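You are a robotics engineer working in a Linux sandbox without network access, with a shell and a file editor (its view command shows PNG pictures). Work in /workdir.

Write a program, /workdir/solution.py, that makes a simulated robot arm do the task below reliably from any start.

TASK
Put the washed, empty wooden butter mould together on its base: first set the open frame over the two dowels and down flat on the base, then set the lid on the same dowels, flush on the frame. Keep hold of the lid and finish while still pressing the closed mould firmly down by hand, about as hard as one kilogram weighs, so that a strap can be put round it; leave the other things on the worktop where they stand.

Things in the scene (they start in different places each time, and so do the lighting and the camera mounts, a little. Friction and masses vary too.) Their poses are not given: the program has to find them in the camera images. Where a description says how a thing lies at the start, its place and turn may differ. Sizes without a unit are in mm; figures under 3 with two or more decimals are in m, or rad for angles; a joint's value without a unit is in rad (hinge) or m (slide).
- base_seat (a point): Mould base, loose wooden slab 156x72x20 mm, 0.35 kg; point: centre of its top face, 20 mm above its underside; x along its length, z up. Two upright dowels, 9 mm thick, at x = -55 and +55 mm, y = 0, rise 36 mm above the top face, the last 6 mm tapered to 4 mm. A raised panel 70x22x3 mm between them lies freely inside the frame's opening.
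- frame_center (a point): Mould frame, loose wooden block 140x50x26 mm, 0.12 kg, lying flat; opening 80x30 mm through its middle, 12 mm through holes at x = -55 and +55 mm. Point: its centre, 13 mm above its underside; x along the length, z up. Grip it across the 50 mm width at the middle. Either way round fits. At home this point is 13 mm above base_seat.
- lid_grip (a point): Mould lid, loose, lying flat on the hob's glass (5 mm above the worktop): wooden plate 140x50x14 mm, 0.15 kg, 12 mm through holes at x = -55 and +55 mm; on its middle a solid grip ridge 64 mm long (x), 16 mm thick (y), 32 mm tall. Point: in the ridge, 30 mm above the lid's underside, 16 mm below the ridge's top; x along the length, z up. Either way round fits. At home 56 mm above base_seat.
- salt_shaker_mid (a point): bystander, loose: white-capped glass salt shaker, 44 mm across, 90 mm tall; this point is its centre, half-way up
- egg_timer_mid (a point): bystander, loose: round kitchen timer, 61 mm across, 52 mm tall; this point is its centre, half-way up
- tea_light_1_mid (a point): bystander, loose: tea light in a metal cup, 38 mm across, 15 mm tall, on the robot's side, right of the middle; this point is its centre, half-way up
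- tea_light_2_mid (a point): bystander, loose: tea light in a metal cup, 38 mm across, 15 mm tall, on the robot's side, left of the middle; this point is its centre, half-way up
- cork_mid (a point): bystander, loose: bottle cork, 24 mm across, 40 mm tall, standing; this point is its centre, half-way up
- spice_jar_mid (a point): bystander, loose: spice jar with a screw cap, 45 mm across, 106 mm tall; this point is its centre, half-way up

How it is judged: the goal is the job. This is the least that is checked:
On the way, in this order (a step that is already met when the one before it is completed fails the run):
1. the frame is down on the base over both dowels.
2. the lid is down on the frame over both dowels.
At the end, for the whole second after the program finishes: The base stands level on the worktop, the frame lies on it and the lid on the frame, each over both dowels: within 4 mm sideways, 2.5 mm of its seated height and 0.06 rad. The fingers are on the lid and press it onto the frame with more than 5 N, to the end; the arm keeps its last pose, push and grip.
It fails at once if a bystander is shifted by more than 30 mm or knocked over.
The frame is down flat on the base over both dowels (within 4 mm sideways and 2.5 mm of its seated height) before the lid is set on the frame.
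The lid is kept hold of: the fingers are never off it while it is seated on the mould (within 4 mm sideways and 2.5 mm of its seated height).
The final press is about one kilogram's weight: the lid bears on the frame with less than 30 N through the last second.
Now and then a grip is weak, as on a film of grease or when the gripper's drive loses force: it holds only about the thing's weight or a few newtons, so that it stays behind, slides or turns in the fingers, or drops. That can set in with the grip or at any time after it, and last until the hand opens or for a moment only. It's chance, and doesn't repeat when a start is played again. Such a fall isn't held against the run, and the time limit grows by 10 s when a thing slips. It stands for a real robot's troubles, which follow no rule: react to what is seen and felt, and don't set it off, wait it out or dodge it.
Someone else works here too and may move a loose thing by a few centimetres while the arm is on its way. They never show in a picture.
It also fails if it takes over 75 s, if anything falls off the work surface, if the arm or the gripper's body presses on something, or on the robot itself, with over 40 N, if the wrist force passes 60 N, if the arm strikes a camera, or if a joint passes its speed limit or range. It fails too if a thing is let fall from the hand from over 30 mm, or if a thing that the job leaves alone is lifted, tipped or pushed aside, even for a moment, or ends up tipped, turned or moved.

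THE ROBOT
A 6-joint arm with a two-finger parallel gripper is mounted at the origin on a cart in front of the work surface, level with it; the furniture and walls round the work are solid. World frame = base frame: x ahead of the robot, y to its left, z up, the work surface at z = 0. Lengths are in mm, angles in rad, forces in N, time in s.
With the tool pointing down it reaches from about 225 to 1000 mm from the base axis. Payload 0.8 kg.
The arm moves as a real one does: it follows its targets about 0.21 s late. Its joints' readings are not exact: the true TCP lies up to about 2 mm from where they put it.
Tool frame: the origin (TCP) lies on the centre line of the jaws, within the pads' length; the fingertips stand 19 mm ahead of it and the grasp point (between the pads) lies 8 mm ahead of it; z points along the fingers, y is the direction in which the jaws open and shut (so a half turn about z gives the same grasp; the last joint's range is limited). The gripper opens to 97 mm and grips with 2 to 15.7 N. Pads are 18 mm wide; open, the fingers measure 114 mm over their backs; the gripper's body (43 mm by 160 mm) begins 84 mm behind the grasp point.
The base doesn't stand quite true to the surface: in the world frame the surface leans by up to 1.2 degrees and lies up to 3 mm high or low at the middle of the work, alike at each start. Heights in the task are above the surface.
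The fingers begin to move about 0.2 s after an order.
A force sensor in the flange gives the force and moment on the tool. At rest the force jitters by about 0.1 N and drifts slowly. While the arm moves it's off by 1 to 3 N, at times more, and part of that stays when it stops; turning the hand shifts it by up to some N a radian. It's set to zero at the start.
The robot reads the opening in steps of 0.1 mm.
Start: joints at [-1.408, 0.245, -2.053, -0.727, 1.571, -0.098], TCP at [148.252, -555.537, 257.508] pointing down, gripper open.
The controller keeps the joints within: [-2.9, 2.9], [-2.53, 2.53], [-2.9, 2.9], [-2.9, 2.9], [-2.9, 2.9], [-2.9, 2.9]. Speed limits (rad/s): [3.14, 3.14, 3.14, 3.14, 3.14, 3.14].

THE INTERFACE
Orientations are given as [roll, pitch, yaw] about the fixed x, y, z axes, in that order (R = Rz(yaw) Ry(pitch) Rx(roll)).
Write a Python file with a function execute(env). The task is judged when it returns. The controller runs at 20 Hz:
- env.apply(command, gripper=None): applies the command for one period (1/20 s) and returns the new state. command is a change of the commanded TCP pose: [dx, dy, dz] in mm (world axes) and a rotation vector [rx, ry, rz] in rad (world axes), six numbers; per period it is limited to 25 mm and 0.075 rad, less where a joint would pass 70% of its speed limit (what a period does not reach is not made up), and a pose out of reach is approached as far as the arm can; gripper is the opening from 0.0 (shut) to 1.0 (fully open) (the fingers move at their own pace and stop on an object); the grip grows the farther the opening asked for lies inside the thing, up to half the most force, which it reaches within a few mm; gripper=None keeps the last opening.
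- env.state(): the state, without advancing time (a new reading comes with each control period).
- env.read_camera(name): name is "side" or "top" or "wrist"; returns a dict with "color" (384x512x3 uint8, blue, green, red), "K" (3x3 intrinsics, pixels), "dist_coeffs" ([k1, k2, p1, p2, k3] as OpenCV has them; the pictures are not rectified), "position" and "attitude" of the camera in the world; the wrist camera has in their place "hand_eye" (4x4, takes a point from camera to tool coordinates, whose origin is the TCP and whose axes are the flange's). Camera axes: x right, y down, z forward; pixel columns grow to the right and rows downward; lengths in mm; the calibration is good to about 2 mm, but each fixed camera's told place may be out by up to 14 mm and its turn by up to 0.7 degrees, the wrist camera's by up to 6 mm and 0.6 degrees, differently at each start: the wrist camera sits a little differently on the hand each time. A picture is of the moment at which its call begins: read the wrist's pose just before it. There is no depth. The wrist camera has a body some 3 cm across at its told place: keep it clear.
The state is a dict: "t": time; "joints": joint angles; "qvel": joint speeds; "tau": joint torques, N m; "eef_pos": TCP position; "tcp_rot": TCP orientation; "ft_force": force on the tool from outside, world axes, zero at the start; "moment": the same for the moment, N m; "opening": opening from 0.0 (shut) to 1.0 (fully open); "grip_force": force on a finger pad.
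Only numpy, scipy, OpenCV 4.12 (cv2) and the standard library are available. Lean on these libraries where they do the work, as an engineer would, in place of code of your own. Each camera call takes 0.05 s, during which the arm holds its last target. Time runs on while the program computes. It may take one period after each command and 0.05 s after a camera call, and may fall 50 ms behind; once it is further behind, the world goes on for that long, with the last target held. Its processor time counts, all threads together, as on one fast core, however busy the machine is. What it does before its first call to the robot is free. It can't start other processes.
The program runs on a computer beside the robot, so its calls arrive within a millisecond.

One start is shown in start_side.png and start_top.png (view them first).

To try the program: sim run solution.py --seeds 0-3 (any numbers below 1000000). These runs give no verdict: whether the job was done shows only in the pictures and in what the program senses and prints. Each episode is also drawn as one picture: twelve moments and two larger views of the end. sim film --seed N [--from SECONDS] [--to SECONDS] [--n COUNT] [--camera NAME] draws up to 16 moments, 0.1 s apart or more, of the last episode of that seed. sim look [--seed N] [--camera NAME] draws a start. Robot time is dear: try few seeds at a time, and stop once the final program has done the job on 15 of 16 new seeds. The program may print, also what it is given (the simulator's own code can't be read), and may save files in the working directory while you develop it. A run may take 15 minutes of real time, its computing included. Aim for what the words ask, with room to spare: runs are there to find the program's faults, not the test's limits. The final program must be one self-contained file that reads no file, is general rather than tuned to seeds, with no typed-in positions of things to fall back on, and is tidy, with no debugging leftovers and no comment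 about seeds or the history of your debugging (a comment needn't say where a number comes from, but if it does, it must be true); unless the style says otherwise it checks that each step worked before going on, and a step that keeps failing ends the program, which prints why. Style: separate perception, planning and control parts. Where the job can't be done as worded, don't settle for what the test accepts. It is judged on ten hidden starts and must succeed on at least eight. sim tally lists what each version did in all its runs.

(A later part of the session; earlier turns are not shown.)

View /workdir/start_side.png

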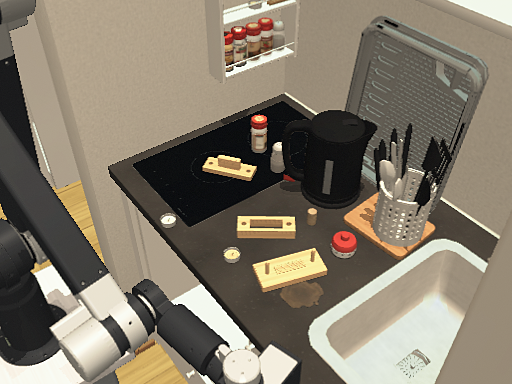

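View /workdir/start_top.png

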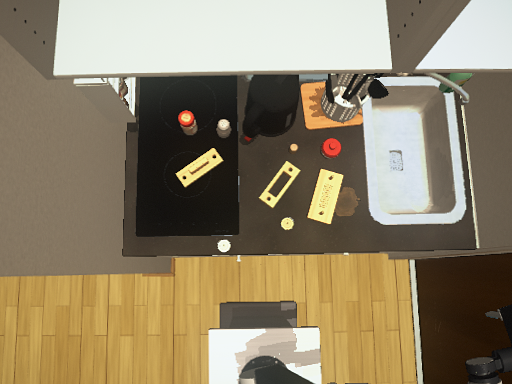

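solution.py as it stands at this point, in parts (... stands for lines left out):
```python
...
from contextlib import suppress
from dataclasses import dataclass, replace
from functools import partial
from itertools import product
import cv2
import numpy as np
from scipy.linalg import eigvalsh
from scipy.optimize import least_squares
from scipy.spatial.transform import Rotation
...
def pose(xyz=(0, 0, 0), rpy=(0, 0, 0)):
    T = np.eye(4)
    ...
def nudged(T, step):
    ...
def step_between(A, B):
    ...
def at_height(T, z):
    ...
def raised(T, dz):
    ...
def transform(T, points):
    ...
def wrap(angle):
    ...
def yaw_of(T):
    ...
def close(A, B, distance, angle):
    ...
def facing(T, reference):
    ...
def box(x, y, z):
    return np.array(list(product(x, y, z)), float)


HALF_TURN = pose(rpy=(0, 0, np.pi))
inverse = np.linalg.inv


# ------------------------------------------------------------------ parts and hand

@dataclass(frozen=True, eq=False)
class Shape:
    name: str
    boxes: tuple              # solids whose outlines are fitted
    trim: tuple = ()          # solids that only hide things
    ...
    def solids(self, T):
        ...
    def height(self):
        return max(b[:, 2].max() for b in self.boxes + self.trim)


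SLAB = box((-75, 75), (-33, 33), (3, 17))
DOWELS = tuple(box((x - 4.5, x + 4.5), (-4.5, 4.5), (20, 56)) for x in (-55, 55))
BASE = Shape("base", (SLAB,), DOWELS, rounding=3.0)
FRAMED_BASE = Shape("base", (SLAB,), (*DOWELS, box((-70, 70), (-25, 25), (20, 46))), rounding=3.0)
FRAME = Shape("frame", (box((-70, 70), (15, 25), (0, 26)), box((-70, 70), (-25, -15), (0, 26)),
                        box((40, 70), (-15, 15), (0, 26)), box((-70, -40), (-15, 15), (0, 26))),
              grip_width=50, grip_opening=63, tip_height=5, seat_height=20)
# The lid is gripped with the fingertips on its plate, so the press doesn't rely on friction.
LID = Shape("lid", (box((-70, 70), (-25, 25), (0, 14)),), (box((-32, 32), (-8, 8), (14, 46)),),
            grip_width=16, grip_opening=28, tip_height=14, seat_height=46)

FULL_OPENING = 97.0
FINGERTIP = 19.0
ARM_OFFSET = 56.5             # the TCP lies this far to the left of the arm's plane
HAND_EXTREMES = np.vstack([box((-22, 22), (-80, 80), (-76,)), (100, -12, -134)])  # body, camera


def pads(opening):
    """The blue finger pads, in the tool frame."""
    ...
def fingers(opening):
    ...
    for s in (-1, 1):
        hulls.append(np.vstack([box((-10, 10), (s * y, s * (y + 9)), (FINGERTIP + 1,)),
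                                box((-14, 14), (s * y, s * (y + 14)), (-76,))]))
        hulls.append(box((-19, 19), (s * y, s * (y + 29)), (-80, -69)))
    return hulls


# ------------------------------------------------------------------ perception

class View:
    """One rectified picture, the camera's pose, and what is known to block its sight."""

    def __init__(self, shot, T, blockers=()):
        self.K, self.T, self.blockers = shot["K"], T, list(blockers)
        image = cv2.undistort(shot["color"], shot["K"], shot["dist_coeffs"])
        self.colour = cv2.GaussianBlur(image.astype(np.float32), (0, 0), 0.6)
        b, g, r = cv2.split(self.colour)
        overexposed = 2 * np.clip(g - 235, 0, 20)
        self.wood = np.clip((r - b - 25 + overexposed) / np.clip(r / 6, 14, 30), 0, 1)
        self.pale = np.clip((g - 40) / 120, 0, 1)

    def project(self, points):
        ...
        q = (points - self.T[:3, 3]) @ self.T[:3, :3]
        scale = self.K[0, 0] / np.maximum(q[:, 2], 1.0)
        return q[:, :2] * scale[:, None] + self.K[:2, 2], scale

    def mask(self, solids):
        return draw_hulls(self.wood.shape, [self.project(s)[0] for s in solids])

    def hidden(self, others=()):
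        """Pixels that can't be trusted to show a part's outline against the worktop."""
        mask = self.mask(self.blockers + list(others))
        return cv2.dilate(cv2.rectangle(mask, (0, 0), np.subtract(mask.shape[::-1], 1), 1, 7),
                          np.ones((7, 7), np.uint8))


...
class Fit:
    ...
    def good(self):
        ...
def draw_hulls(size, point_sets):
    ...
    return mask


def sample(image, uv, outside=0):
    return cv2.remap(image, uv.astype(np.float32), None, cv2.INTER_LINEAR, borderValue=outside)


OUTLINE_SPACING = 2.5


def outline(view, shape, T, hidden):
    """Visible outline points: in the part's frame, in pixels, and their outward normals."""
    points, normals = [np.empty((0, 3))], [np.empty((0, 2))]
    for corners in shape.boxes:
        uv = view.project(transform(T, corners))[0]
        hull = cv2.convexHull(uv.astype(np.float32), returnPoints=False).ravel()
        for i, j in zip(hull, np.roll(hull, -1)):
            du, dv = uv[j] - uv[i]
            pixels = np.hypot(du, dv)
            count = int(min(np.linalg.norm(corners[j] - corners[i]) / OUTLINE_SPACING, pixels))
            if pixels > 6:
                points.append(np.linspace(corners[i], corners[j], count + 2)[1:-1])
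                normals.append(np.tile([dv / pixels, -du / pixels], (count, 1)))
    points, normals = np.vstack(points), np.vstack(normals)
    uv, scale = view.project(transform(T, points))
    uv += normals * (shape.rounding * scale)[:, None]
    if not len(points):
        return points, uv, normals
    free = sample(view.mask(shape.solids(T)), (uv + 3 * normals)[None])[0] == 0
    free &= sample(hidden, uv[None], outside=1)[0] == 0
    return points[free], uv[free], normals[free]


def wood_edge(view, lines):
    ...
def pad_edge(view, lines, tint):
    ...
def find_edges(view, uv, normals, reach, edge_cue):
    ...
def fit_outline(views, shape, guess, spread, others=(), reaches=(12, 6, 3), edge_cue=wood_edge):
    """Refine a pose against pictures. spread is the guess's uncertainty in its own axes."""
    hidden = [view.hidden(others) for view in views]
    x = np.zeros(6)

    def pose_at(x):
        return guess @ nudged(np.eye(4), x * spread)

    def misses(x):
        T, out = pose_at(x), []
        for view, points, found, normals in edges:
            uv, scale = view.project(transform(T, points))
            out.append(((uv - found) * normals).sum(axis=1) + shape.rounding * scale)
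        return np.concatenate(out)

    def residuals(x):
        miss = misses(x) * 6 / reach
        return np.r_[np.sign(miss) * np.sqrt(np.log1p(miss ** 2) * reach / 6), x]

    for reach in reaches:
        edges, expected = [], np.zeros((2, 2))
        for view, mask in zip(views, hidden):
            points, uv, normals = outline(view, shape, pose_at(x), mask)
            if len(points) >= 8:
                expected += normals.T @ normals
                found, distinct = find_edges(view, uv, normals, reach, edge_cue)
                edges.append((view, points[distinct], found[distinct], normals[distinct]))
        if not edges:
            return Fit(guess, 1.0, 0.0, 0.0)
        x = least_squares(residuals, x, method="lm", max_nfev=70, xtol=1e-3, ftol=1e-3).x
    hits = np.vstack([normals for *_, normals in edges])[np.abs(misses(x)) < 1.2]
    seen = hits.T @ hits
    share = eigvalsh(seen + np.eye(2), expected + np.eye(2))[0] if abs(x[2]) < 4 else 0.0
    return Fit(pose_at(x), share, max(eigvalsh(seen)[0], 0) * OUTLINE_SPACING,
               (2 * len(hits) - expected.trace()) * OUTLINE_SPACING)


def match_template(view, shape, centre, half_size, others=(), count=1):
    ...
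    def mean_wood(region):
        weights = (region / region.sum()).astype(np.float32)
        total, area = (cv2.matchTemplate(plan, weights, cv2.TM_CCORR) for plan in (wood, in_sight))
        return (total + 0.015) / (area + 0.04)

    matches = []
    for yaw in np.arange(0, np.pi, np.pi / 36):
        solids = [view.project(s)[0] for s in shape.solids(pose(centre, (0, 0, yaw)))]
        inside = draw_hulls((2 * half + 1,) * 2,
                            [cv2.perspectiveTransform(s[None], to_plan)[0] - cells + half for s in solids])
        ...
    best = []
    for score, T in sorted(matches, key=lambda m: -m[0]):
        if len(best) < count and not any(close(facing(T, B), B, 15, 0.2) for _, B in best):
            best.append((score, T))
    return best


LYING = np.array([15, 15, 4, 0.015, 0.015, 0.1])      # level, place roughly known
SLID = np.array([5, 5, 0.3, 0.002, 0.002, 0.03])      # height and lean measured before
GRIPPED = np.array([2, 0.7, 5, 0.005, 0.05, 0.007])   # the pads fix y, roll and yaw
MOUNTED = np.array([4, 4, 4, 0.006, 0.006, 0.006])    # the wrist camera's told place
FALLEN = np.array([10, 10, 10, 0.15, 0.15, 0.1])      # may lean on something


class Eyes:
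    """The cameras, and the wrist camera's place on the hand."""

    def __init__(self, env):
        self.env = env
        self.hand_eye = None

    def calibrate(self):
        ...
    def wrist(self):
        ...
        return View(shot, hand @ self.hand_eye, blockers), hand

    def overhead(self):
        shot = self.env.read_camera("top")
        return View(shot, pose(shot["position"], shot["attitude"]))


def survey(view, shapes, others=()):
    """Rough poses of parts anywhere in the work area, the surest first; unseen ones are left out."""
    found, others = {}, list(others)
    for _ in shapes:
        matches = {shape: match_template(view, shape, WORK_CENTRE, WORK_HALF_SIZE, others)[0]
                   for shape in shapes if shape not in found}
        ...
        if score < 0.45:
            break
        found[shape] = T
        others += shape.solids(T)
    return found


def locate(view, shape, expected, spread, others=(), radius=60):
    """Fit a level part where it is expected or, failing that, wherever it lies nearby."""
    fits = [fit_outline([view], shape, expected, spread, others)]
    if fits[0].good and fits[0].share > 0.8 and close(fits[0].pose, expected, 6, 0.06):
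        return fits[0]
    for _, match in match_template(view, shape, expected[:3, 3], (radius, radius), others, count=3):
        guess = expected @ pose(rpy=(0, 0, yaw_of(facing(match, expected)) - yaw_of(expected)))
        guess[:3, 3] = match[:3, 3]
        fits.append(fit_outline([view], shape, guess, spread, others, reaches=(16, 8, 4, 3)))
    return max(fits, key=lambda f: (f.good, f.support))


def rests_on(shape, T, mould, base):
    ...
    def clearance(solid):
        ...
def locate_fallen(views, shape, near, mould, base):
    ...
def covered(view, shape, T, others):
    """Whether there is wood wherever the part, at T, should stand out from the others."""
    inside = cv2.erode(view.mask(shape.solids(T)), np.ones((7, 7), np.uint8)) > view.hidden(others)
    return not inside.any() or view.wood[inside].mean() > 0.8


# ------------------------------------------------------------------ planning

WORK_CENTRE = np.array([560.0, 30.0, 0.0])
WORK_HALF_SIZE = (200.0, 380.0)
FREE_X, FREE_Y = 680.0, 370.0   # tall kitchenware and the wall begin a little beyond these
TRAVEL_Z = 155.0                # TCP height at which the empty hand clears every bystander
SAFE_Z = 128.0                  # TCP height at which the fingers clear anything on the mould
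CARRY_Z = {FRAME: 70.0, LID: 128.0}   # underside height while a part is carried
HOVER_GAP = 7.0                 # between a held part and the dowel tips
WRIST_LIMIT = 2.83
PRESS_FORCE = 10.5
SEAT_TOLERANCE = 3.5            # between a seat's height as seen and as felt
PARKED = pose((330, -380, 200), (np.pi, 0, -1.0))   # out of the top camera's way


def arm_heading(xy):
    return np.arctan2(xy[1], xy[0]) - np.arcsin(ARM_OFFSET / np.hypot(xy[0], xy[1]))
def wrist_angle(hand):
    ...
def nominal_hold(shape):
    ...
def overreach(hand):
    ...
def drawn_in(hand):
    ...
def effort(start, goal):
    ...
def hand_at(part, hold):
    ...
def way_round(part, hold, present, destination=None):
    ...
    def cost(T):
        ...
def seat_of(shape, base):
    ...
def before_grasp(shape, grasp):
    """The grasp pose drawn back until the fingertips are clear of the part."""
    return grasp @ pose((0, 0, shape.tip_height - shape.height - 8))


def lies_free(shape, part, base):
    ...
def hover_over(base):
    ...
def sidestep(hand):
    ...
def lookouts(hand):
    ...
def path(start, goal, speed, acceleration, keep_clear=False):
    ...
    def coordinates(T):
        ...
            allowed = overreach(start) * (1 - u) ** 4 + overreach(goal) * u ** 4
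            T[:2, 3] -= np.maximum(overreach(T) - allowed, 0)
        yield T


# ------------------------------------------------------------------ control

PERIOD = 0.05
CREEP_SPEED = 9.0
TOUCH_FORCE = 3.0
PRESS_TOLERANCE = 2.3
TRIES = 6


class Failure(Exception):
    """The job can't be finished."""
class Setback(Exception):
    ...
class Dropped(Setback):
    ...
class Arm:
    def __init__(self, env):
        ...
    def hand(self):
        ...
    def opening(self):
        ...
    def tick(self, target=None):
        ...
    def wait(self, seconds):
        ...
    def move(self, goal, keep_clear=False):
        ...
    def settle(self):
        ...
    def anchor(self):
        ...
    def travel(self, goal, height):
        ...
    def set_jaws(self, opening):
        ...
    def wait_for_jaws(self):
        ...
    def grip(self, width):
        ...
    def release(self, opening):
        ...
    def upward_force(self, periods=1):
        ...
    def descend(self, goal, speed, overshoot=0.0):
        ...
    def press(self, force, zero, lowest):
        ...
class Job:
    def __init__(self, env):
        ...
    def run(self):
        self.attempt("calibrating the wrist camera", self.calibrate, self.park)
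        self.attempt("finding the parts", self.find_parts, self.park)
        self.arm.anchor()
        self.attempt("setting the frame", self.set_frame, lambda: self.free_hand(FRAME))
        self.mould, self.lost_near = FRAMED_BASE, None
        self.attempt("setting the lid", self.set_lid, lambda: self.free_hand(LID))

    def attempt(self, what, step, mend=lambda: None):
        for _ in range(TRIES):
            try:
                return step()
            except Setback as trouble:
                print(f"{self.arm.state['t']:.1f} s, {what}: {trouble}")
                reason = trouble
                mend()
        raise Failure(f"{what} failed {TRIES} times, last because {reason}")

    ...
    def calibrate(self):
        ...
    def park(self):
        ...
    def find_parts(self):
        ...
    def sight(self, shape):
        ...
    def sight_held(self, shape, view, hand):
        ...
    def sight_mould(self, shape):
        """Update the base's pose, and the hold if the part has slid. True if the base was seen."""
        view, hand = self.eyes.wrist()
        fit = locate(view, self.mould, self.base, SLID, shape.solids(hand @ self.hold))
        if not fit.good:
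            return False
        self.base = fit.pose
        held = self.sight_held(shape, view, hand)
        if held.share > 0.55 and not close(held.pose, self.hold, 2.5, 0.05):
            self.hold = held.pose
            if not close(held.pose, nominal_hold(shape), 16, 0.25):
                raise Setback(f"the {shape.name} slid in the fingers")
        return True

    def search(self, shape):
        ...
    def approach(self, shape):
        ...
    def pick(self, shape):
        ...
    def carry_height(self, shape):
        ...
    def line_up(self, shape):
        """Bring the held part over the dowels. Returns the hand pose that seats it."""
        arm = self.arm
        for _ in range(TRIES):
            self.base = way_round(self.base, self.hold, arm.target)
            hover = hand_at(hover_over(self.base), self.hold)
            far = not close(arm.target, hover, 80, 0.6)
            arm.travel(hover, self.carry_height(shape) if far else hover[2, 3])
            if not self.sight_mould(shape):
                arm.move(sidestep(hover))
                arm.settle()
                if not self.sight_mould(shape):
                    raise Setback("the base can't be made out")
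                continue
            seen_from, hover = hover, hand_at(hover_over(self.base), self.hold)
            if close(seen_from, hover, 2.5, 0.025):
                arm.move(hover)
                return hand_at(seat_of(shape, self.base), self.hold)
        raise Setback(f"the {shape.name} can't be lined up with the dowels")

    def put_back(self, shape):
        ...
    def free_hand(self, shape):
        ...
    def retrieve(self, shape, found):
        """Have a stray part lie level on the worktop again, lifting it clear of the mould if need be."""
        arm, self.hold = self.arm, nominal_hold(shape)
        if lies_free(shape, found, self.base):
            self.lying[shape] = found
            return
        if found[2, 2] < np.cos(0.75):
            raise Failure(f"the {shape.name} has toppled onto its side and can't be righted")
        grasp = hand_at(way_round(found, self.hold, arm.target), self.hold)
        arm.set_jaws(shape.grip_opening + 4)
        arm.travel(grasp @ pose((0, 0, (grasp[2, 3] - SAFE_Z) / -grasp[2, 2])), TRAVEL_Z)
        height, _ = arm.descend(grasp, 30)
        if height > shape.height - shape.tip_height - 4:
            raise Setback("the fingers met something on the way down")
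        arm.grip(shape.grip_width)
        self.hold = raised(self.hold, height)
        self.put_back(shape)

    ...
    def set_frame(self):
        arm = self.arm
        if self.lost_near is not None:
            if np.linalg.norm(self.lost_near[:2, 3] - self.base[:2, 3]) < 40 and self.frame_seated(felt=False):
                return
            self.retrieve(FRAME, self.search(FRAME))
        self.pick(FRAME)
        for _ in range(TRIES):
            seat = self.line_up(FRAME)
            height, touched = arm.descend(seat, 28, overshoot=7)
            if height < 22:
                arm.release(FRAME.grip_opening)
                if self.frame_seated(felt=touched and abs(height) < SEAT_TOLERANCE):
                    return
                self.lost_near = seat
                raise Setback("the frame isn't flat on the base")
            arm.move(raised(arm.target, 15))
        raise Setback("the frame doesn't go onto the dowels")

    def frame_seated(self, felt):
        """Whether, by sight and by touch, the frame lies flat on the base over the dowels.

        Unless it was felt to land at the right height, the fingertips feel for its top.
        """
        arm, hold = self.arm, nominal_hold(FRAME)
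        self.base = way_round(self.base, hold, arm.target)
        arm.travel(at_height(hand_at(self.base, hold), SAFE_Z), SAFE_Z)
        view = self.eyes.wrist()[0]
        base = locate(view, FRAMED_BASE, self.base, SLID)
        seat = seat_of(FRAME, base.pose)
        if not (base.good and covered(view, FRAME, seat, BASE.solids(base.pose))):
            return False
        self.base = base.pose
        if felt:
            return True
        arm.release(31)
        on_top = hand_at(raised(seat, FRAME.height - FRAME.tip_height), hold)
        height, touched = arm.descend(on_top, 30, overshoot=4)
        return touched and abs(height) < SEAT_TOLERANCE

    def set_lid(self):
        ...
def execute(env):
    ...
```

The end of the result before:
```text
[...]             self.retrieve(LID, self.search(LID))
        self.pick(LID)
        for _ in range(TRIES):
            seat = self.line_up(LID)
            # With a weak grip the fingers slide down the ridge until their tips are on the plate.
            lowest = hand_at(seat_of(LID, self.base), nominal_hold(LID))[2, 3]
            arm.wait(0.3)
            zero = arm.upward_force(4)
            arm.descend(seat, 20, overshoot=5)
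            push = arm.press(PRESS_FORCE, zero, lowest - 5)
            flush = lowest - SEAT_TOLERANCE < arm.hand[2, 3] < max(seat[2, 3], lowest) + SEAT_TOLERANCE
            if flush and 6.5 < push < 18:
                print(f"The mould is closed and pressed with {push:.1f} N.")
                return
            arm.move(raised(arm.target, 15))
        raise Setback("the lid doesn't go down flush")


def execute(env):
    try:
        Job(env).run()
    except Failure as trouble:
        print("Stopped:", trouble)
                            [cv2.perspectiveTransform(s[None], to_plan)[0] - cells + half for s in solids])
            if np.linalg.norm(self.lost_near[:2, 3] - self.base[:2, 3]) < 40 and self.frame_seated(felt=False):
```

```bash
cd /workdir; python3 - <<'E'
s=open('solution.py').read()
def rep(a,b,n=1):
    global s
    assert s.count(a)==n,(a,s.count(a))
    s=s.replace(a,b)
def cut(a,b):
    global s
    i=s.index(a);j=s.index(b,i);t=s[i:j];s=s[:i]+s[j:];return t
rep('''            seen_from, hover = hover, hand_at(hover_over(self.base), self.hold)
            if close(seen_from, hover, 2.5, 0.025):
''','''            # A part that has slid down may be on the dowels already: don't rise from it.
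            hover = at_height(hand_at(hover_over(self.base), self.hold), arm.target[2, 3])
            if close(arm.target, hover, 2.5, 0.035):
''')
rep("nominal_hold(shape), 16, 0.25)","nominal_hold(shape), shape.grip_depth - 5, 0.25)")
rep("height > shape.height - shape.tip_height - 4","height > shape.grip_depth - 4")
rep("shape.tip_height - shape.height - 8","-shape.grip_depth - 8")
rep("FRAME.height - FRAME.tip_height","FRAME.grip_depth")
rep('''self.boxes + self.trim)


SLAB''','''self.boxes + self.trim)

    @property
    def grip_depth(self):
        """How far the fingertips reach below the part's top."""
        return self.height - self.tip_height


SLAB''')
rep("others=(), radius=60):","others=()):")
rep("(radius, radius)","(75, 75)")
rep("def attempt(self, what, step, mend=lambda: None):\n",'def attempt(self, what, step, mend):\n        """Run step until it works, calling mend after each setback."""\n')
rep('''            if np.linalg.norm(self.lost_near[:2, 3] - self.base[:2, 3]) < 40 and self.frame_seated(felt=False):''','''            over_base = np.linalg.norm(self.lost_near[:2, 3] - self.base[:2, 3]) < 40
            if over_base and self.frame_seated(felt=False):''')
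rep('''        inside = draw_hulls((2 * half + 1,) * 2,
                            [cv2.perspectiveTransform(s[None], to_plan)[0] - cells + half for s in solids])''','''        solids = [cv2.perspectiveTransform(s[None], to_plan)[0] - cells + half for s in solids]
        inside = draw_hulls((2 * half + 1,) * 2, solids)''')
rep('''    share = eigvalsh(seen + np.eye(2), expected + np.eye(2))[0] if abs(x[2]) < 4 else 0.0''','''    height_plausible = abs(x[2]) < 4
    share = eigvalsh(seen + np.eye(2), expected + np.eye(2))[0] if height_plausible else 0.0''')
rep('''uncertainty in its own axes."""''','''uncertainty in its own axes.

    others are solids that hide the outline or lie behind it. Each pass looks for edges
    within its reach, in pixels, and fits the pose to them with a Cauchy loss.
    """''')
priors=cut("LYING = np","class Eyes").rstrip()+"\n"
cut("OUTLINE_SPACING = 2.5","def outline")
cut("WORK_CENTRE = np","FREE_X, FREE_Y =")
rep("- perception\n\n","- perception\n\nWORK_CENTRE = np.array([560.0, 30.0, 0.0])   # the stretch of worktop that is searched\nWORK_HALF_SIZE = (200.0, 380.0)\nOUTLINE_SPACING = 2.5\n\n# Uncertainty of a guessed pose: x, y, z and the turns about them.\n"+priors+"\n\n")
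rep("PERIOD = 0.05\n","")
rep("FULL_OPENING = 97.0\n","PERIOD = 0.05\nFULL_OPENING = 97.0\n")
rep("TRIES = 6\n","")
t=cut("PRESS_FORCE = 10.5","PARKED =")
rep("- the job\n\n","- the job\n\nTRIES = 6\n"+t+"\n\n")
rep("- parts and hand","- parts and robot")
open('solution.py','w').write(s)
E
sed -n '/^def locate(/,/def release/p' solution.py; python3 -m pyflakes solution.py 2>/dev/null; sim run solution.py --seeds 100-103
```

```text
def locate(view, shape, expected, spread, others=()):
    """Fit a level part where it is expected or, failing that, wherever it lies nearby."""
    fits = [fit_outline([view], shape, expected, spread, others)]
    if fits[0].good and fits[0].share > 0.8 and close(fits[0].pose, expected, 6, 0.06):
        return fits[0]
    for _, match in match_template(view, shape, expected[:3, 3], (75, 75), others, count=3):
        guess = expected @ pose(rpy=(0, 0, yaw_of(facing(match, expected)) - yaw_of(expected)))
        guess[:3, 3] = match[:3, 3]
        fits.append(fit_outline([view], shape, guess, spread, others, reaches=(16, 8, 4, 3)))
    return max(fits, key=lambda f: (f.good, f.support))


def rests_on(shape, T, mould, base):
    """Whether a part at T could be at rest: touching worktop or mould, and inside neither."""
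    weights = np.array([np.kron(np.kron([1 - a, a], [1 - b, b]), [1 - c, c]) for a, b, c in
                        product(np.linspace(0, 1, 24), np.linspace(0, 1, 7), (0, 0.5, 1))])
    points = np.vstack([weights @ solid for solid in shape.solids(inverse(base) @ T)])

    def clearance(solid):
        return np.maximum(solid.min(axis=0) - points, points - solid.max(axis=0)).max(axis=1).min()

    return -5 < min(points[:, 2].min(), *map(clearance, mould.boxes + mould.trim)) < 9


def locate_fallen(views, shape, near, mould, base):
    """Fit a part that fell close to near; it may lie level or lean on the mould."""
    others, camera = mould.solids(base), views[0].T[:3, 3]
    rests = [(0, 0, 0), (24, 0, 0), (55, 0, 0)] + [
        (z, s * roll, s * pitch) for s in (-1, 1)
        for z, roll, pitch in ((15, 0, 0.25), (40, 0, 0.35), (12, 0.4, 0), (35, 0.6, 0), (25, 1.3, 0))]
    guesses = [seat_of(shape, base)]
    for _, match in match_template(views[0], shape, near, (110, 110), others, count=3):
        for z, roll, pitch in rests:
            place = match[:3, 3] + (camera - match[:3, 3]) * z / camera[2]
            guesses.append(pose(place, (roll, pitch, yaw_of(match))))
    fits = [fit_outline(views, shape, guess, FALLEN, others, reaches=(16, 8, 3, 3)) for guess in guesses]
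    for fit in sorted(fits, key=lambda f: -f.support):
        if rests_on(shape, fit.pose, mould, base):
            return fit
    return Fit(guesses[0], 0.0, 0.0, 0.0)


def covered(view, shape, T, others):
    """Whether there is wood wherever the part, at T, should stand out from the others."""
    inside = cv2.erode(view.mask(shape.solids(T)), np.ones((7, 7), np.uint8)) > view.hidden(others)
    return not inside.any() or view.wood[inside].mean() > 0.8


# ------------------------------------------------------------------ planning

FREE_X, FREE_Y = 680.0, 370.0   # tall kitchenware and the wall begin a little beyond these
TRAVEL_Z = 155.0                # TCP height at which the empty hand clears every bystander
SAFE_Z = 128.0                  # TCP height at which the fingers clear anything on the mould
CARRY_Z = {FRAME: 70.0, LID: 128.0}   # underside height while a part is carried
HOVER_GAP = 7.0                 # between a held part and the dowel tips
WRIST_LIMIT = 2.83
PARKED = pose((330, -380, 200), (np.pi, 0, -1.0))   # out of the top camera's way


def arm_heading(xy):
    return np.arctan2(xy[1], xy[0]) - np.arcsin(ARM_OFFSET / np.hypot(xy[0], xy[1]))


def wrist_angle(hand):
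    """The last joint's angle with the hand pointing down."""
    return wrap(arm_heading(hand[:2, 3]) - yaw_of(hand))


def nominal_hold(shape):
    """A part's pose in the tool frame when it is gripped as intended."""
    return pose((0, 0, FINGERTIP + shape.tip_height), (np.pi, 0, 0))


def overreach(hand):
    """How far the hand or its camera sticks out of the free space, in x and in y."""
    return np.maximum(transform(hand, HAND_EXTREMES)[:, :2].max(axis=0) - (FREE_X, FREE_Y), 0)


def drawn_in(hand):
    """The hand pose, shifted back into the free space."""
    return nudged(hand, np.r_[-overreach(hand), 0, 0, 0, 0])


def effort(start, goal):
    """Cost of bringing the hand to goal: reachable first, then roomy, then little turning."""
    beyond = max(abs(wrist_angle(goal)) - WRIST_LIMIT, 0)
    return 1e5 * beyond + overreach(goal).sum() + 4 * abs(wrist_angle(goal) - wrist_angle(start))


def hand_at(part, hold):
    return part @ inverse(hold)


def way_round(part, hold, present, destination=None):
    """The part pose, turned end for end if that suits the hand there and at its destination."""
    def cost(T):
        hand = hand_at(T, hold)
        if destination is None:
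            return effort(present, hand)
        onward = hand_at(way_round(destination, hold, hand), hold)
        return effort(present, hand) + 2 * effort(hand, onward)

    return min((part, part @ HALF_TURN), key=cost)


def seat_of(shape, base):
    return base @ pose((0, 0, shape.seat_height))


def before_grasp(shape, grasp):
    """The grasp pose drawn back until the fingertips are clear of the part."""
    return grasp @ pose((0, 0, -shape.grip_depth - 8))


def lies_free(shape, part, base):
    """Whether a part lies level on the worktop, with the base out of the open fingers' way."""
    reach = shape.grip_opening / 2 + 10
    fingertips = transform(inverse(base) @ part, box((-10, 0, 10), (-reach, reach), (0,)))
    blocked = (np.abs(fingertips[:, :2]) < (78, 36)).all(axis=1).any()
    return part[2, 3] < base[2, 3] + 13 and part[2, 2] > np.cos(0.08) and not blocked


def hover_over(base):
    """Where a held part waits, just clear of the dowel tips."""
    return base @ pose((0, 0, BASE.height + HOVER_GAP))


def sidestep(hand):
    """A hand pose from which the held part hides less of the base, on the roomier side."""
    return min((hand @ pose((0, y, -5)) for y in (-60, 60)), key=lambda T: T[0, 3] + T[1, 3])


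def lookouts(hand):
    """Two hand poses, either side of this one, for a stereo look at what lies below it."""
    level = pose((*hand[:2, 3], TRAVEL_Z), (np.pi, 0, yaw_of(hand)))
    return [drawn_in(level @ pose((0, y, 0))) for y in (-95, 95)]


def path(start, goal, speed, acceleration, keep_clear=False):
    """Poses, one per period, along a straight line; the wrist turns within its range.

    With keep_clear the line bends where the turning hand would leave the free space.
    """
    def coordinates(T):
        tilt = Rotation.from_matrix(T[:3, :3] @ np.diag([1, -1, -1])).as_euler("xyz")[:2]
        return np.r_[T[:3, 3], tilt, np.clip(wrist_angle(T), -2.87, 2.87)]

    a, b = coordinates(start), coordinates(goal)
    distance = np.linalg.norm(b[:3] - a[:3])
    turn = abs(b[5] - a[5] - arm_heading(b) + arm_heading(a)) + np.linalg.norm(b[3:5] - a[3:5])
    duration = max(1.5 * distance / speed, np.sqrt(6 * distance / acceleration),
                   1.5 * turn / 1.35, np.sqrt(6 * turn / 5), 0.1)
    bend = keep_clear and (distance > 60 or turn > 0.3)
    for u in np.linspace(0, 1, int(np.ceil(duration / PERIOD)) + 1)[1:]:
        u = u * u * (3 - 2 * u)
        c = a + (b - a) * u
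        T = pose(c[:3], (np.pi + c[3], c[4], arm_heading(c) - c[5]))
        if bend:
            allowed = overreach(start) * (1 - u) ** 4 + overreach(goal) * u ** 4
            T[:2, 3] -= np.maximum(overreach(T) - allowed, 0)
        yield T


# ------------------------------------------------------------------ control

CREEP_SPEED = 9.0
TOUCH_FORCE = 3.0
PRESS_TOLERANCE = 2.3


class Failure(Exception):
    """The job can't be finished."""


class Setback(Exception):
    """A step went wrong in a way that another try may mend."""


class Dropped(Setback):
    """The part is no longer between the fingers."""


class Arm:
    def __init__(self, env):
        self.env = env
        self.state = env.state()
        self.target = self.hand
        self.jaws = 1.0
        self.held_width = None
        self.dropped_at = None

    @property
    def hand(self):
        return pose(self.state["eef_pos"], self.state["tcp_rot"])

    @property
    def opening(self):
        return self.state["opening"] * FULL_OPENING

    def tick(self, target=None):
        """One control period. Raises Dropped if the jaws have shut where a part should be."""
        target = self.target if target is None else target
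        self.state = self.env.apply(step_between(self.target, target), self.jaws)
        self.target = target
        if self.held_width is not None and self.opening < self.held_width - 4:
            self.held_width, self.dropped_at = None, self.hand
            raise Dropped("it slipped out of the fingers")

    def wait(self, seconds):
        for _ in range(round(seconds / PERIOD)):
            self.tick()

    def move(self, goal, keep_clear=False):
        limits = (380, 1300) if self.held_width is None else (300, 900)
        for target in path(self.target, goal, *limits, keep_clear):
            self.tick(target)

    def settle(self):
        self.wait(0.25)
        for _ in range(20):
            if np.abs(self.state["qvel"]).max() < 0.012:
                break
            self.tick()

    def anchor(self):
        """Take the resting hand's measured pose as the commanded one, which isn't reported."""
        self.wait(0.3)
        self.target = self.hand

    def travel(self, goal, height):
        """Up to height, across, and down to goal."""
        if self.target[2, 3] < height - 5:
            self.move(at_height(self.target, height))
        self.move(at_height(goal, max(height, goal[2, 3])), keep_clear=True)
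        if goal[2, 3] < height:
            self.move(goal)
        self.settle()

    def set_jaws(self, opening):
        self.jaws = opening / FULL_OPENING

    def wait_for_jaws(self):
        self.wait(0.3)
        for _ in range(40):
            before = self.opening
            self.wait(0.1)
            if abs(self.opening - before) < 0.15:
                break

    def grip(self, width):
        self.set_jaws(0)
        self.wait_for_jaws()
        if abs(self.opening - width) > 3:
            raise Setback(f"the jaws stopped at {self.opening:.1f} mm instead of {width} mm")
        self.held_width = width

    def release(self, opening):
seed 100: ran (34.05 s, 0.95 s of it while the program computed)
  peaks (forces smoothed over 0.04 s; joint_speed as a share of its limit): {'wrist_N': 10.6, 'joint_speed': 0.3}
  printed:
    The mould is closed and pressed with 10.6 N.
seed 101: ran (35.25 s, 1.0 s of it while the program computed)
  peaks (forces smoothed over 0.04 s; joint_speed as a share of its limit): {'wrist_N': 10.14, 'joint_speed': 0.35}
  printed:
    The mould is closed and pressed with 11.0 N.
seed 102: ran (34.49 s, 0.84 s of it while the program computed)
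  peaks (forces smoothed over 0.04 s; joint_speed as a share of its limit): {'wrist_N': 9.76, 'joint_speed': 0.33}; upsets: ['mould_frame was moved 26 mm at 2.5 s']
  printed:
    The mould is closed and pressed with 8.8 N.
seed 103: ran (32.51 s, 0.81 s of it while the program computed)
  peaks (forces smoothed over 0.04 s; joint_speed as a share of its limit): {'wrist_N': 12.16, 'joint_speed': 0.24}; upsets: ['mould_frame was moved 18 mm at 2.2 s']
  printed:
    The mould is closed and pressed with 9.0 N.
seed 100 drawn, picture: /workdir/pics/film_38_100.png
seed 101 drawn, picture: /workdir/pics/film_38_101.png
seed 102 drawn, picture: /workdir/pics/film_38_102.png
seed 103 drawn, picture: /workdir/pics/film_38_103.png
4 run
```

```bash
cd /workdir; for r in 104-107 108-111 112-115; do sim run solution.py --seeds $r | grep -v -e drawn -e printed; done
python3 - <<'E'
import cv2,glob,numpy as np
fs=[glob.glob(f'pics/film_*_{s}.png')[0] for s in range(100,116)]
ims=[]
for s,f in zip(range(100,116),fs):
    im=cv2.imread(f);a=im[740:1125,190:450];b=cv2.resize(im[470:675,990:1130],None,fx=385/205,fy=385/205)[:385]
    ims.append(cv2.putText(cv2.convertScaleAbs(np.hstack([a,b]),alpha=1.2),str(s),(5,25),0,.8,(0,255,0),2))
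cv2.imwrite('m.png',np.vstack([np.hstack(ims[i:i+4]) for i in range(0,16,4)]))
E
```

View /workdir/m.png

```text
seed 104: ran (31.98 s, 0.78 s of it while the program computed)
  peaks (forces smoothed over 0.04 s; joint_speed as a share of its limit): {'wrist_N': 8.83, 'joint_speed': 0.47}
    The mould is closed and pressed with 9.1 N.
seed 105: ran (32.96 s, 0.76 s of it while the program computed)
  peaks (forces smoothed over 0.04 s; joint_speed as a share of its limit): {'wrist_N': 9.42, 'joint_speed': 0.43}; upsets: ['mould_frame was moved 29 mm at 2.4 s']
    The mould is closed and pressed with 8.9 N.
seed 106: ran (35.38 s, 0.62 s of it while the program computed)
  peaks (forces smoothed over 0.04 s; joint_speed as a share of its limit): {'wrist_N': 10.19, 'joint_speed': 0.41}
    The mould is closed and pressed with 10.0 N.
seed 107: ran (33.13 s, 0.78 s of it while the program computed)
  peaks (forces smoothed over 0.04 s; joint_speed as a share of its limit): {'wrist_N': 10.6, 'joint_speed': 0.23}
    The mould is closed and pressed with 10.3 N.
4 run
seed 108: ran (32.42 s, 1.07 s of it while the program computed)
  peaks (forces smoothed over 0.04 s; joint_speed as a share of its limit): {'wrist_N': 9.7, 'joint_speed': 0.27}; upsets: ['mould_frame was moved 27 mm at 2.2 s']
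    The mould is closed and pressed with 10.6 N.
seed 109: ran (33.9 s, 0.75 s of it while the program computed)
  peaks (forces smoothed over 0.04 s; joint_speed as a share of its limit): {'wrist_N': 9.17, 'joint_speed': 0.34}
    The mould is closed and pressed with 9.5 N.
seed 110: ran (44.72 s, 0.82 s of it while the program computed)
  peaks (forces smoothed over 0.04 s; joint_speed as a share of its limit): {'wrist_N': 10.19, 'joint_speed': 0.36}
    27.0 s, setting the lid: the lid slid in the fingers
    The mould is closed and pressed with 10.8 N.
seed 111: ran (41.93 s, 1.03 s of it while the program computed)
  peaks (forces smoothed over 0.04 s; joint_speed as a share of its limit): {'wrist_N': 14.43, 'joint_speed': 0.27}
    24.1 s, setting the lid: the lid slid in the fingers
    The mould is closed and pressed with 9.6 N.
4 run
seed 112: ran (33.06 s, 0.81 s of it while the program computed)
  peaks (forces smoothed over 0.04 s; joint_speed as a share of its limit): {'wrist_N': 9.92, 'joint_speed': 0.23}
    The mould is closed and pressed with 10.9 N.
seed 113: ran (33.91 s, 0.91 s of it while the program computed)
  peaks (forces smoothed over 0.04 s; joint_speed as a share of its limit): {'wrist_N': 9.46, 'joint_speed': 0.51}
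    The mould is closed and pressed with 10.9 N.
seed 114: ran (40.38 s, 0.78 s of it while the program computed)
  peaks (forces smoothed over 0.04 s; joint_speed as a share of its limit): {'wrist_N': 9.76, 'joint_speed': 0.4}
    10.2 s, setting the frame: the frame slid in the fingers
    The mould is closed and pressed with 9.1 N.
seed 115: ran (39.37 s, 0.77 s of it while the program computed)
  peaks (forces smoothed over 0.04 s; joint_speed as a share of its limit): {'wrist_N': 16.5, 'joint_speed': 0.45}
    The mould is closed and pressed with 9.4 N.
4 run
```

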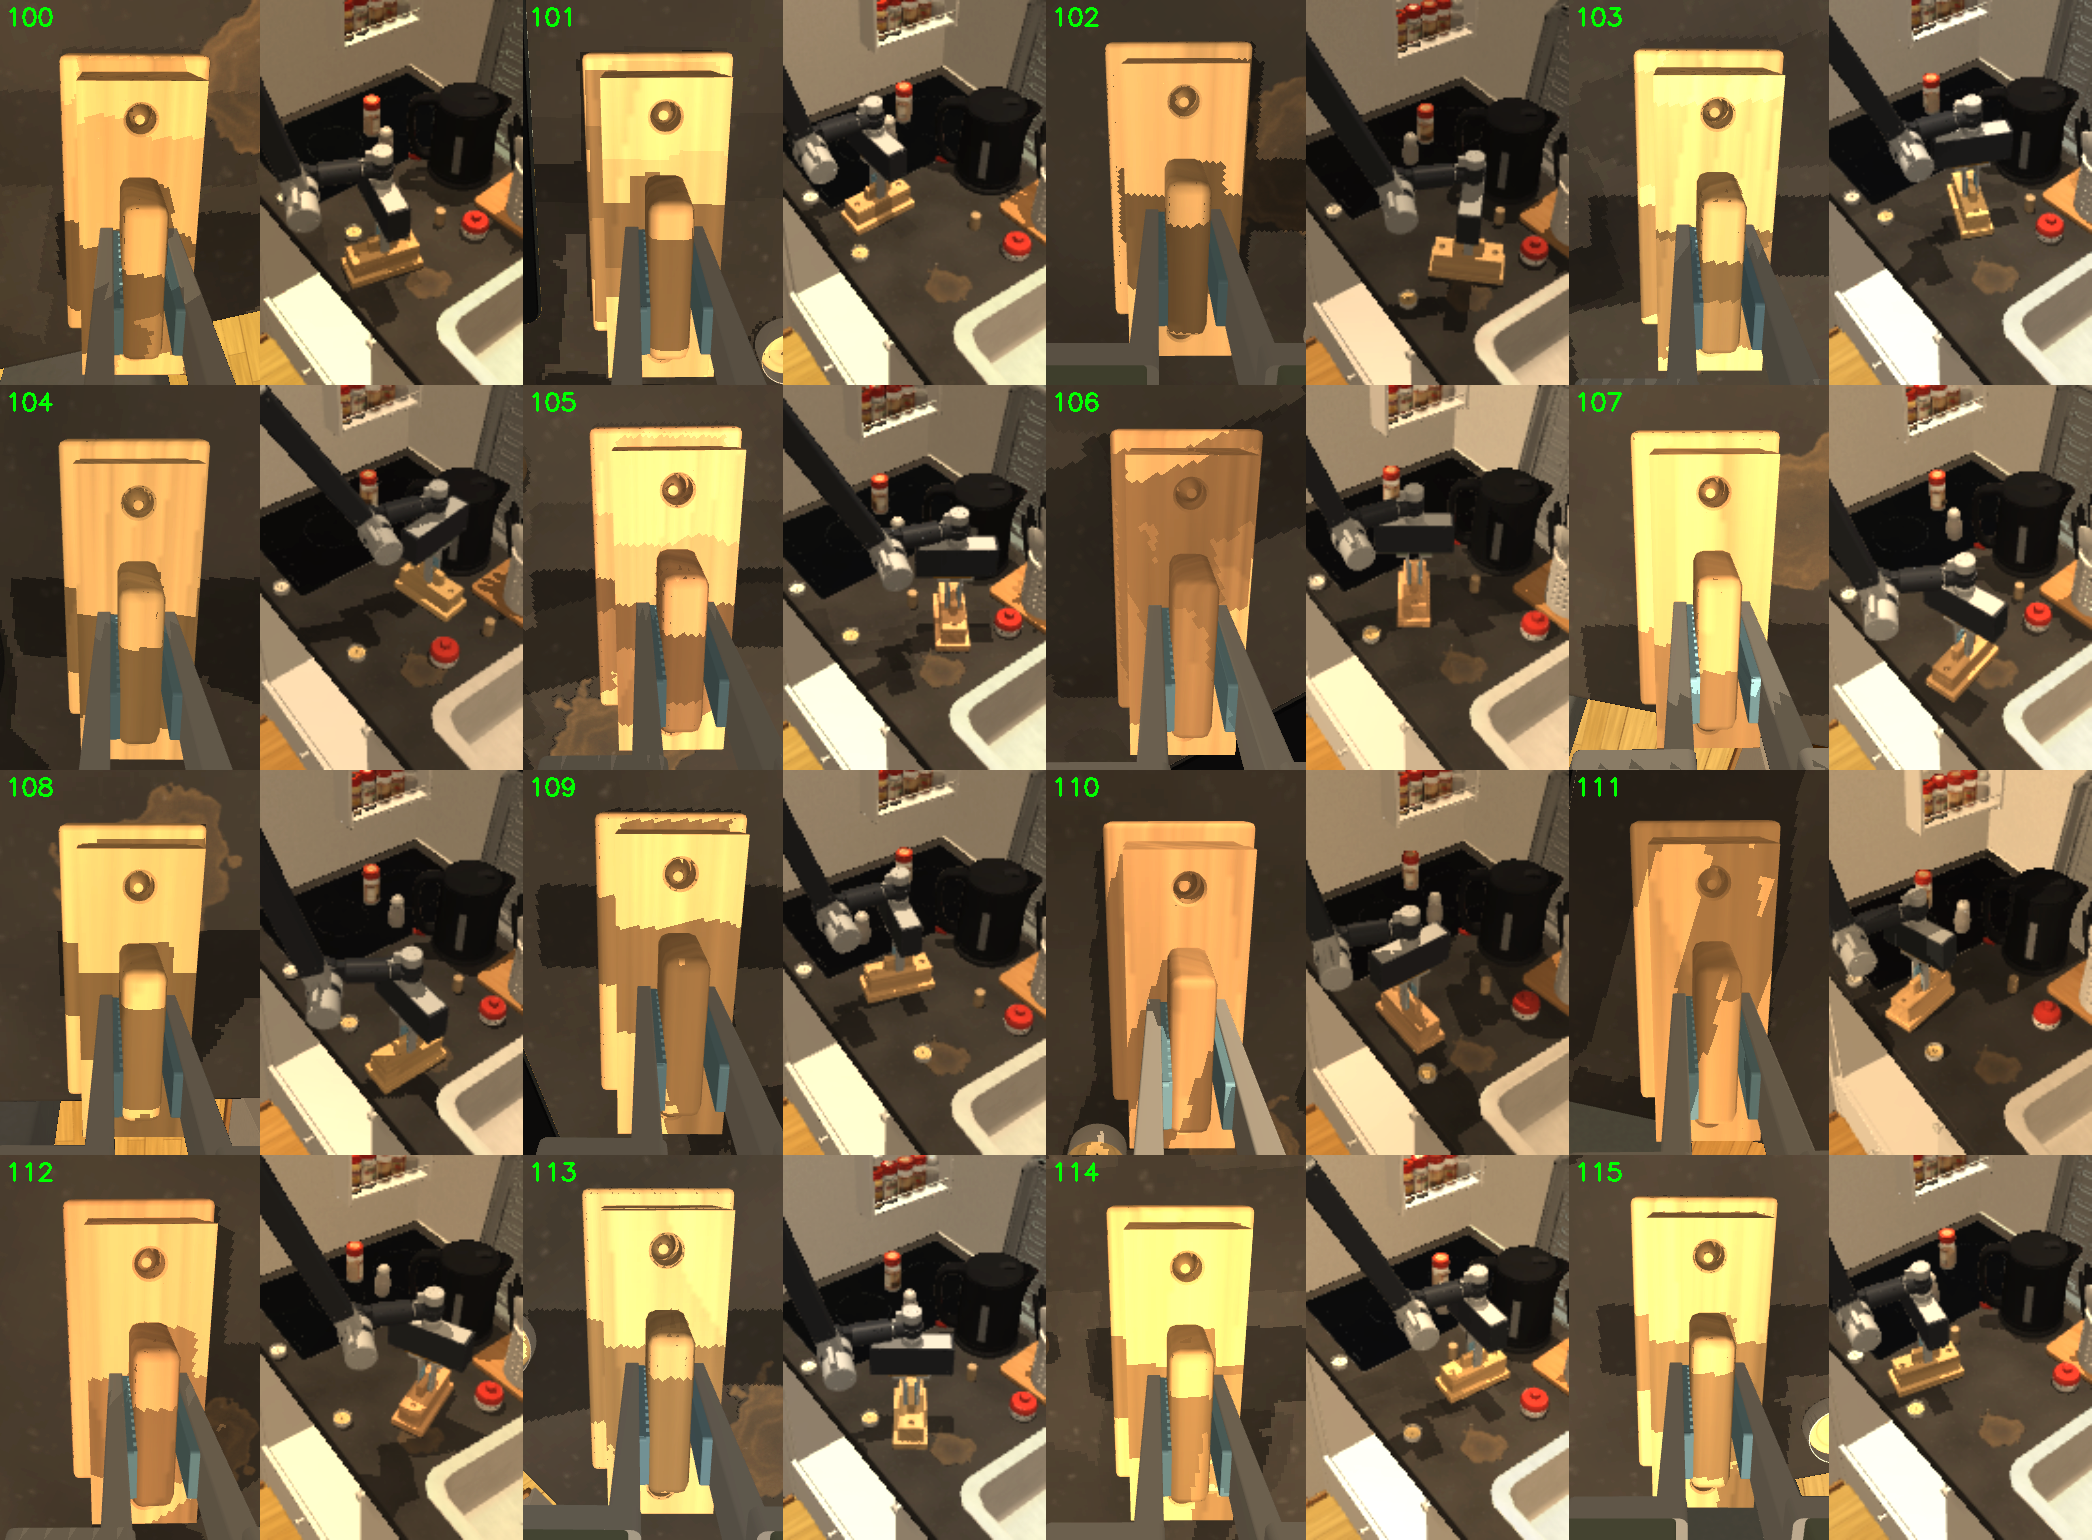

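```bash
cd /workdir; python3 - <<'E'
import cv2,glob,numpy as np
ims=[]
for s in range(100,116):
    im=cv2.imread(glob.glob(f'pics/film_*_{s}.png')[0]);a=cv2.cvtColor(im[50:200,80:230],6);b=cv2.cvtColor(im[500:650,980:1130],6)
    ims.append(cv2.resize(cv2.convertScaleAbs(np.dstack([b,b,a]),alpha=1.5),None,fx=3,fy=3,interpolation=cv2.INTER_CUBIC))
cv2.imwrite('m.png',np.vstack([np.hstack(ims[i:i+4]) for i in range(0,16,4)]))
E
sim tally; grep -n -i -e seed -e 'open(' -e 'print(' solution.py
```

View /workdir/m.png

```text
version 1, p0.py: 1 runs, on seeds 0; peak wrist force 0 N, highest fall 0 mm, largest shift of a thing to be left alone 0 mm
version 2, p1.py: 1 runs, on seeds 0; peak wrist force 1 N, highest fall 0 mm, largest shift of a thing to be left alone 0 mm
version 3, p1.py: 1 runs, on seeds 0; peak wrist force 1 N, highest fall 0 mm, largest shift of a thing to be left alone 0 mm
version 4, dev.py: 2 runs, on seeds 0-1; peak wrist force 12 N, highest fall 0 mm, largest shift of a thing to be left alone 0 mm
version 5, dev.py: 12 runs, on seeds 2-11; peak wrist force 19 N, highest fall 0 mm, largest shift of a thing to be left alone 0 mm
version 6, inj.py: 9 runs, on seeds 11-16; peak wrist force 60 N, highest fall 29 mm, largest shift of a thing to be left alone 0 mm
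version 7, inj.py: 4 runs, on seeds 17-20; peak wrist force 24 N, highest fall 51 mm, largest shift of a thing to be left alone 0 mm
version 8, inj.py: 4 runs, on seeds 21-24; peak wrist force 10 N, highest fall 0 mm, largest shift of a thing to be left alone 0 mm
version 9, solution.py as it stands: 16 runs, on seeds 100-115; peak wrist force 16 N, highest fall 0 mm, largest shift of a thing to be left alone 0 mm
728:                print(f"{self.arm.state['t']:.1f} s, {what}: {trouble}")
961:                print(f"The mould is closed and pressed with {push:.1f} N.")
971:        print("Stopped:", trouble)
```

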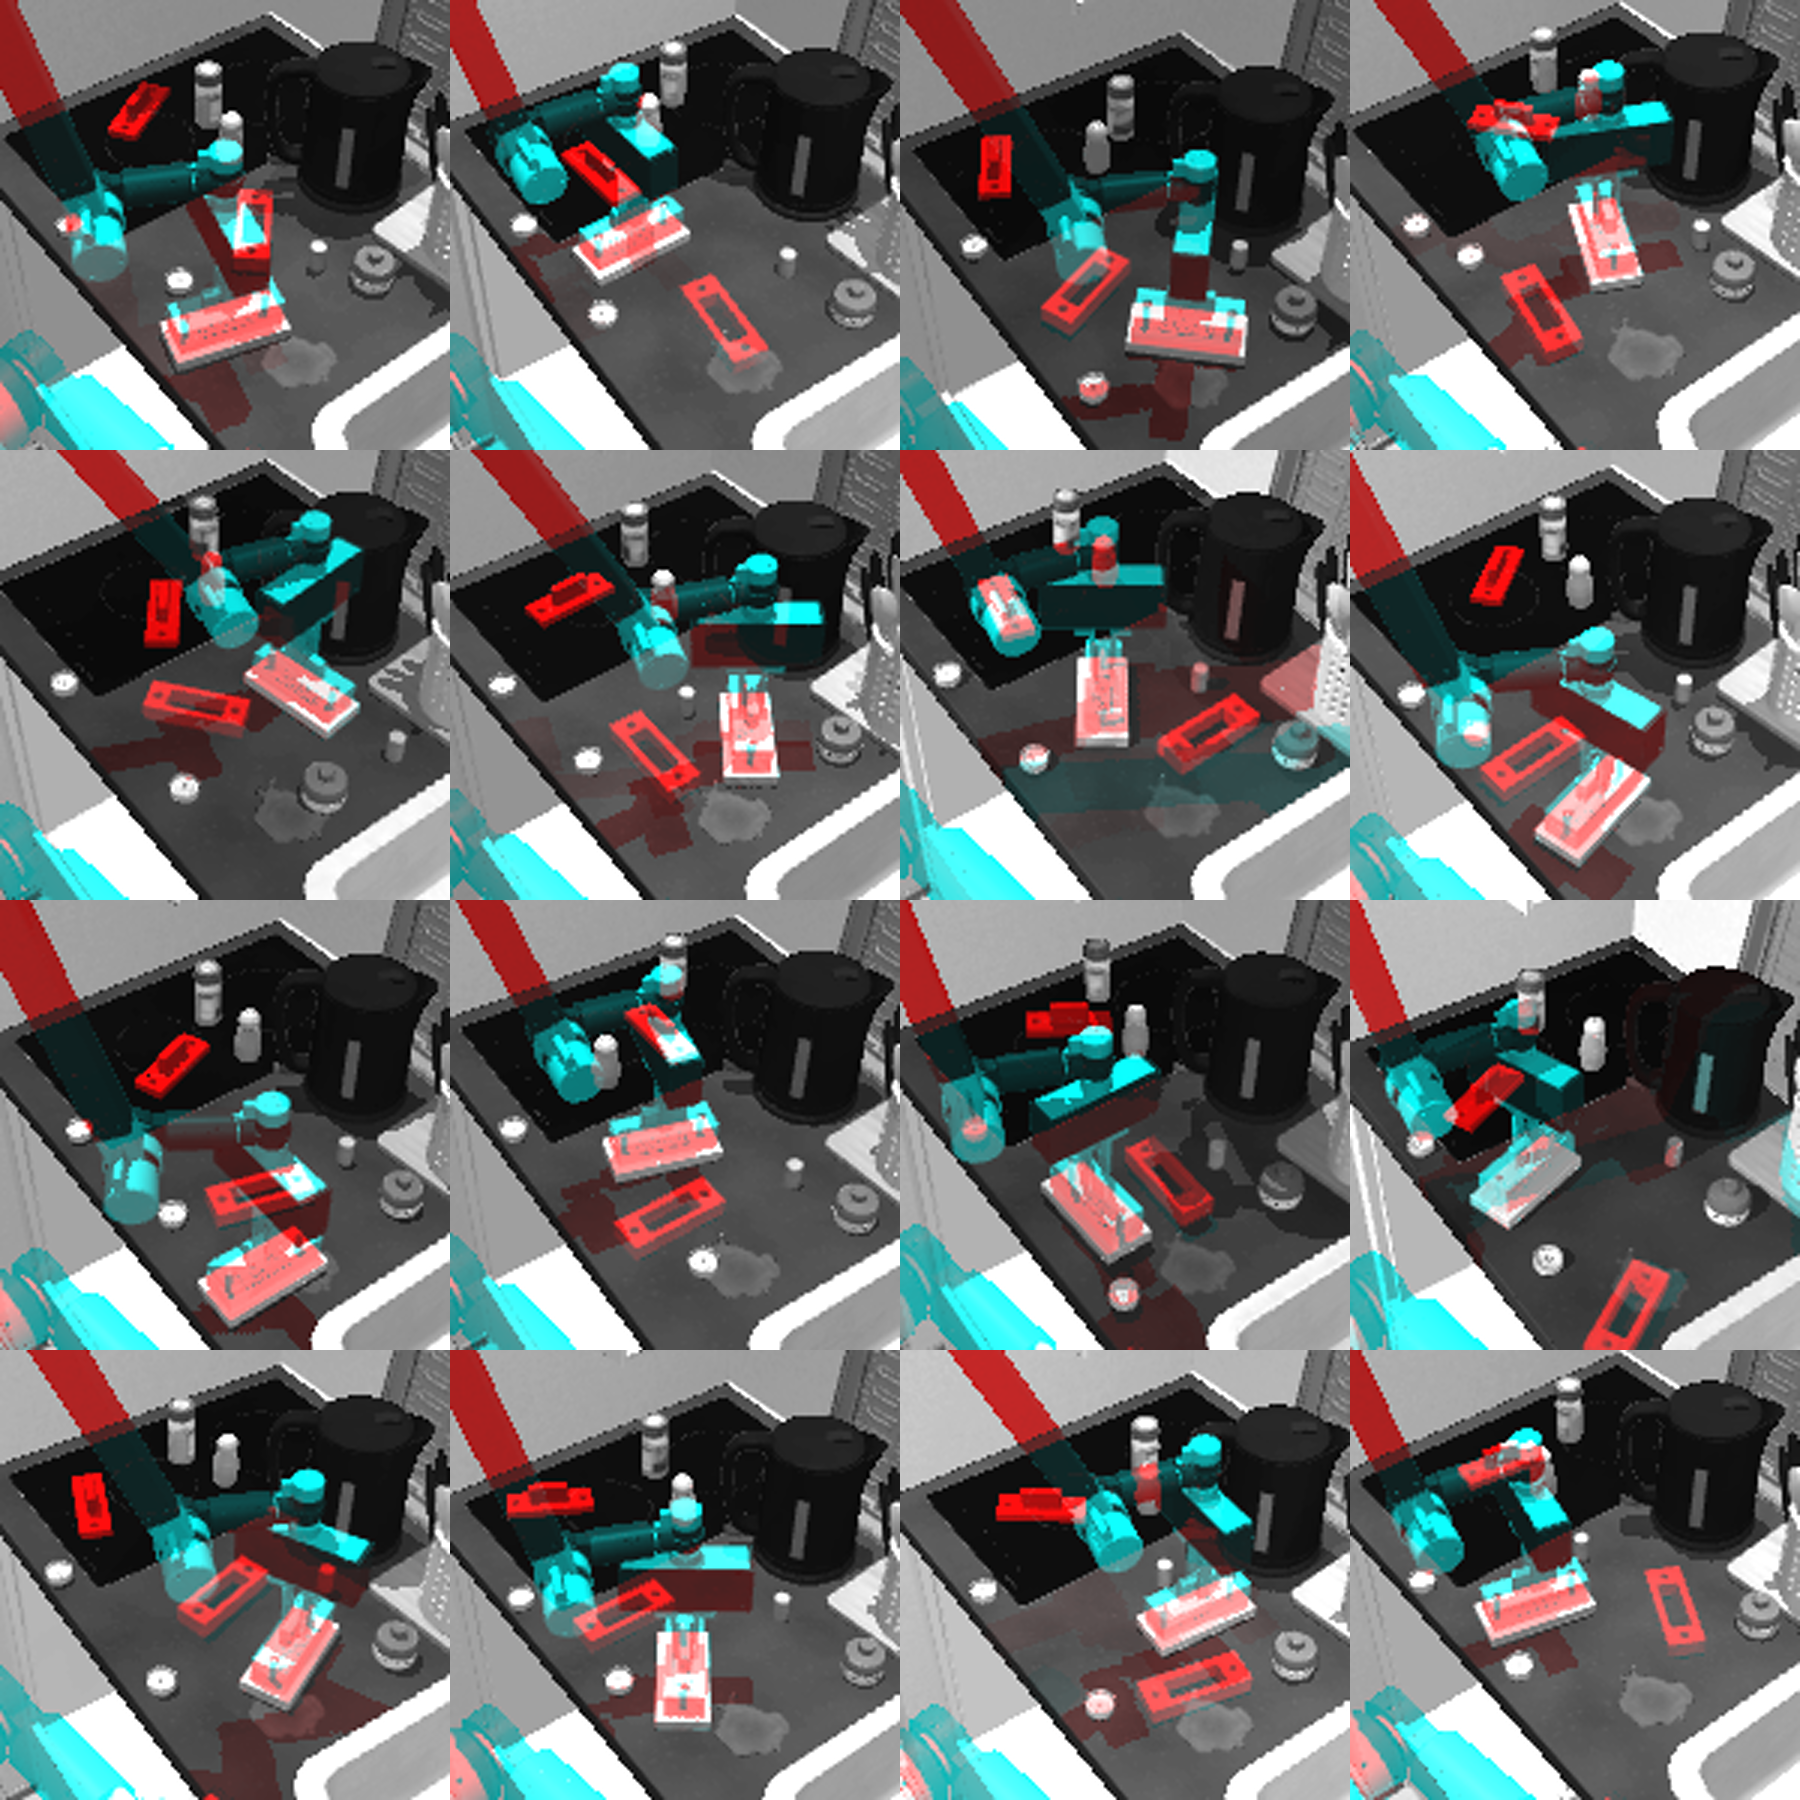

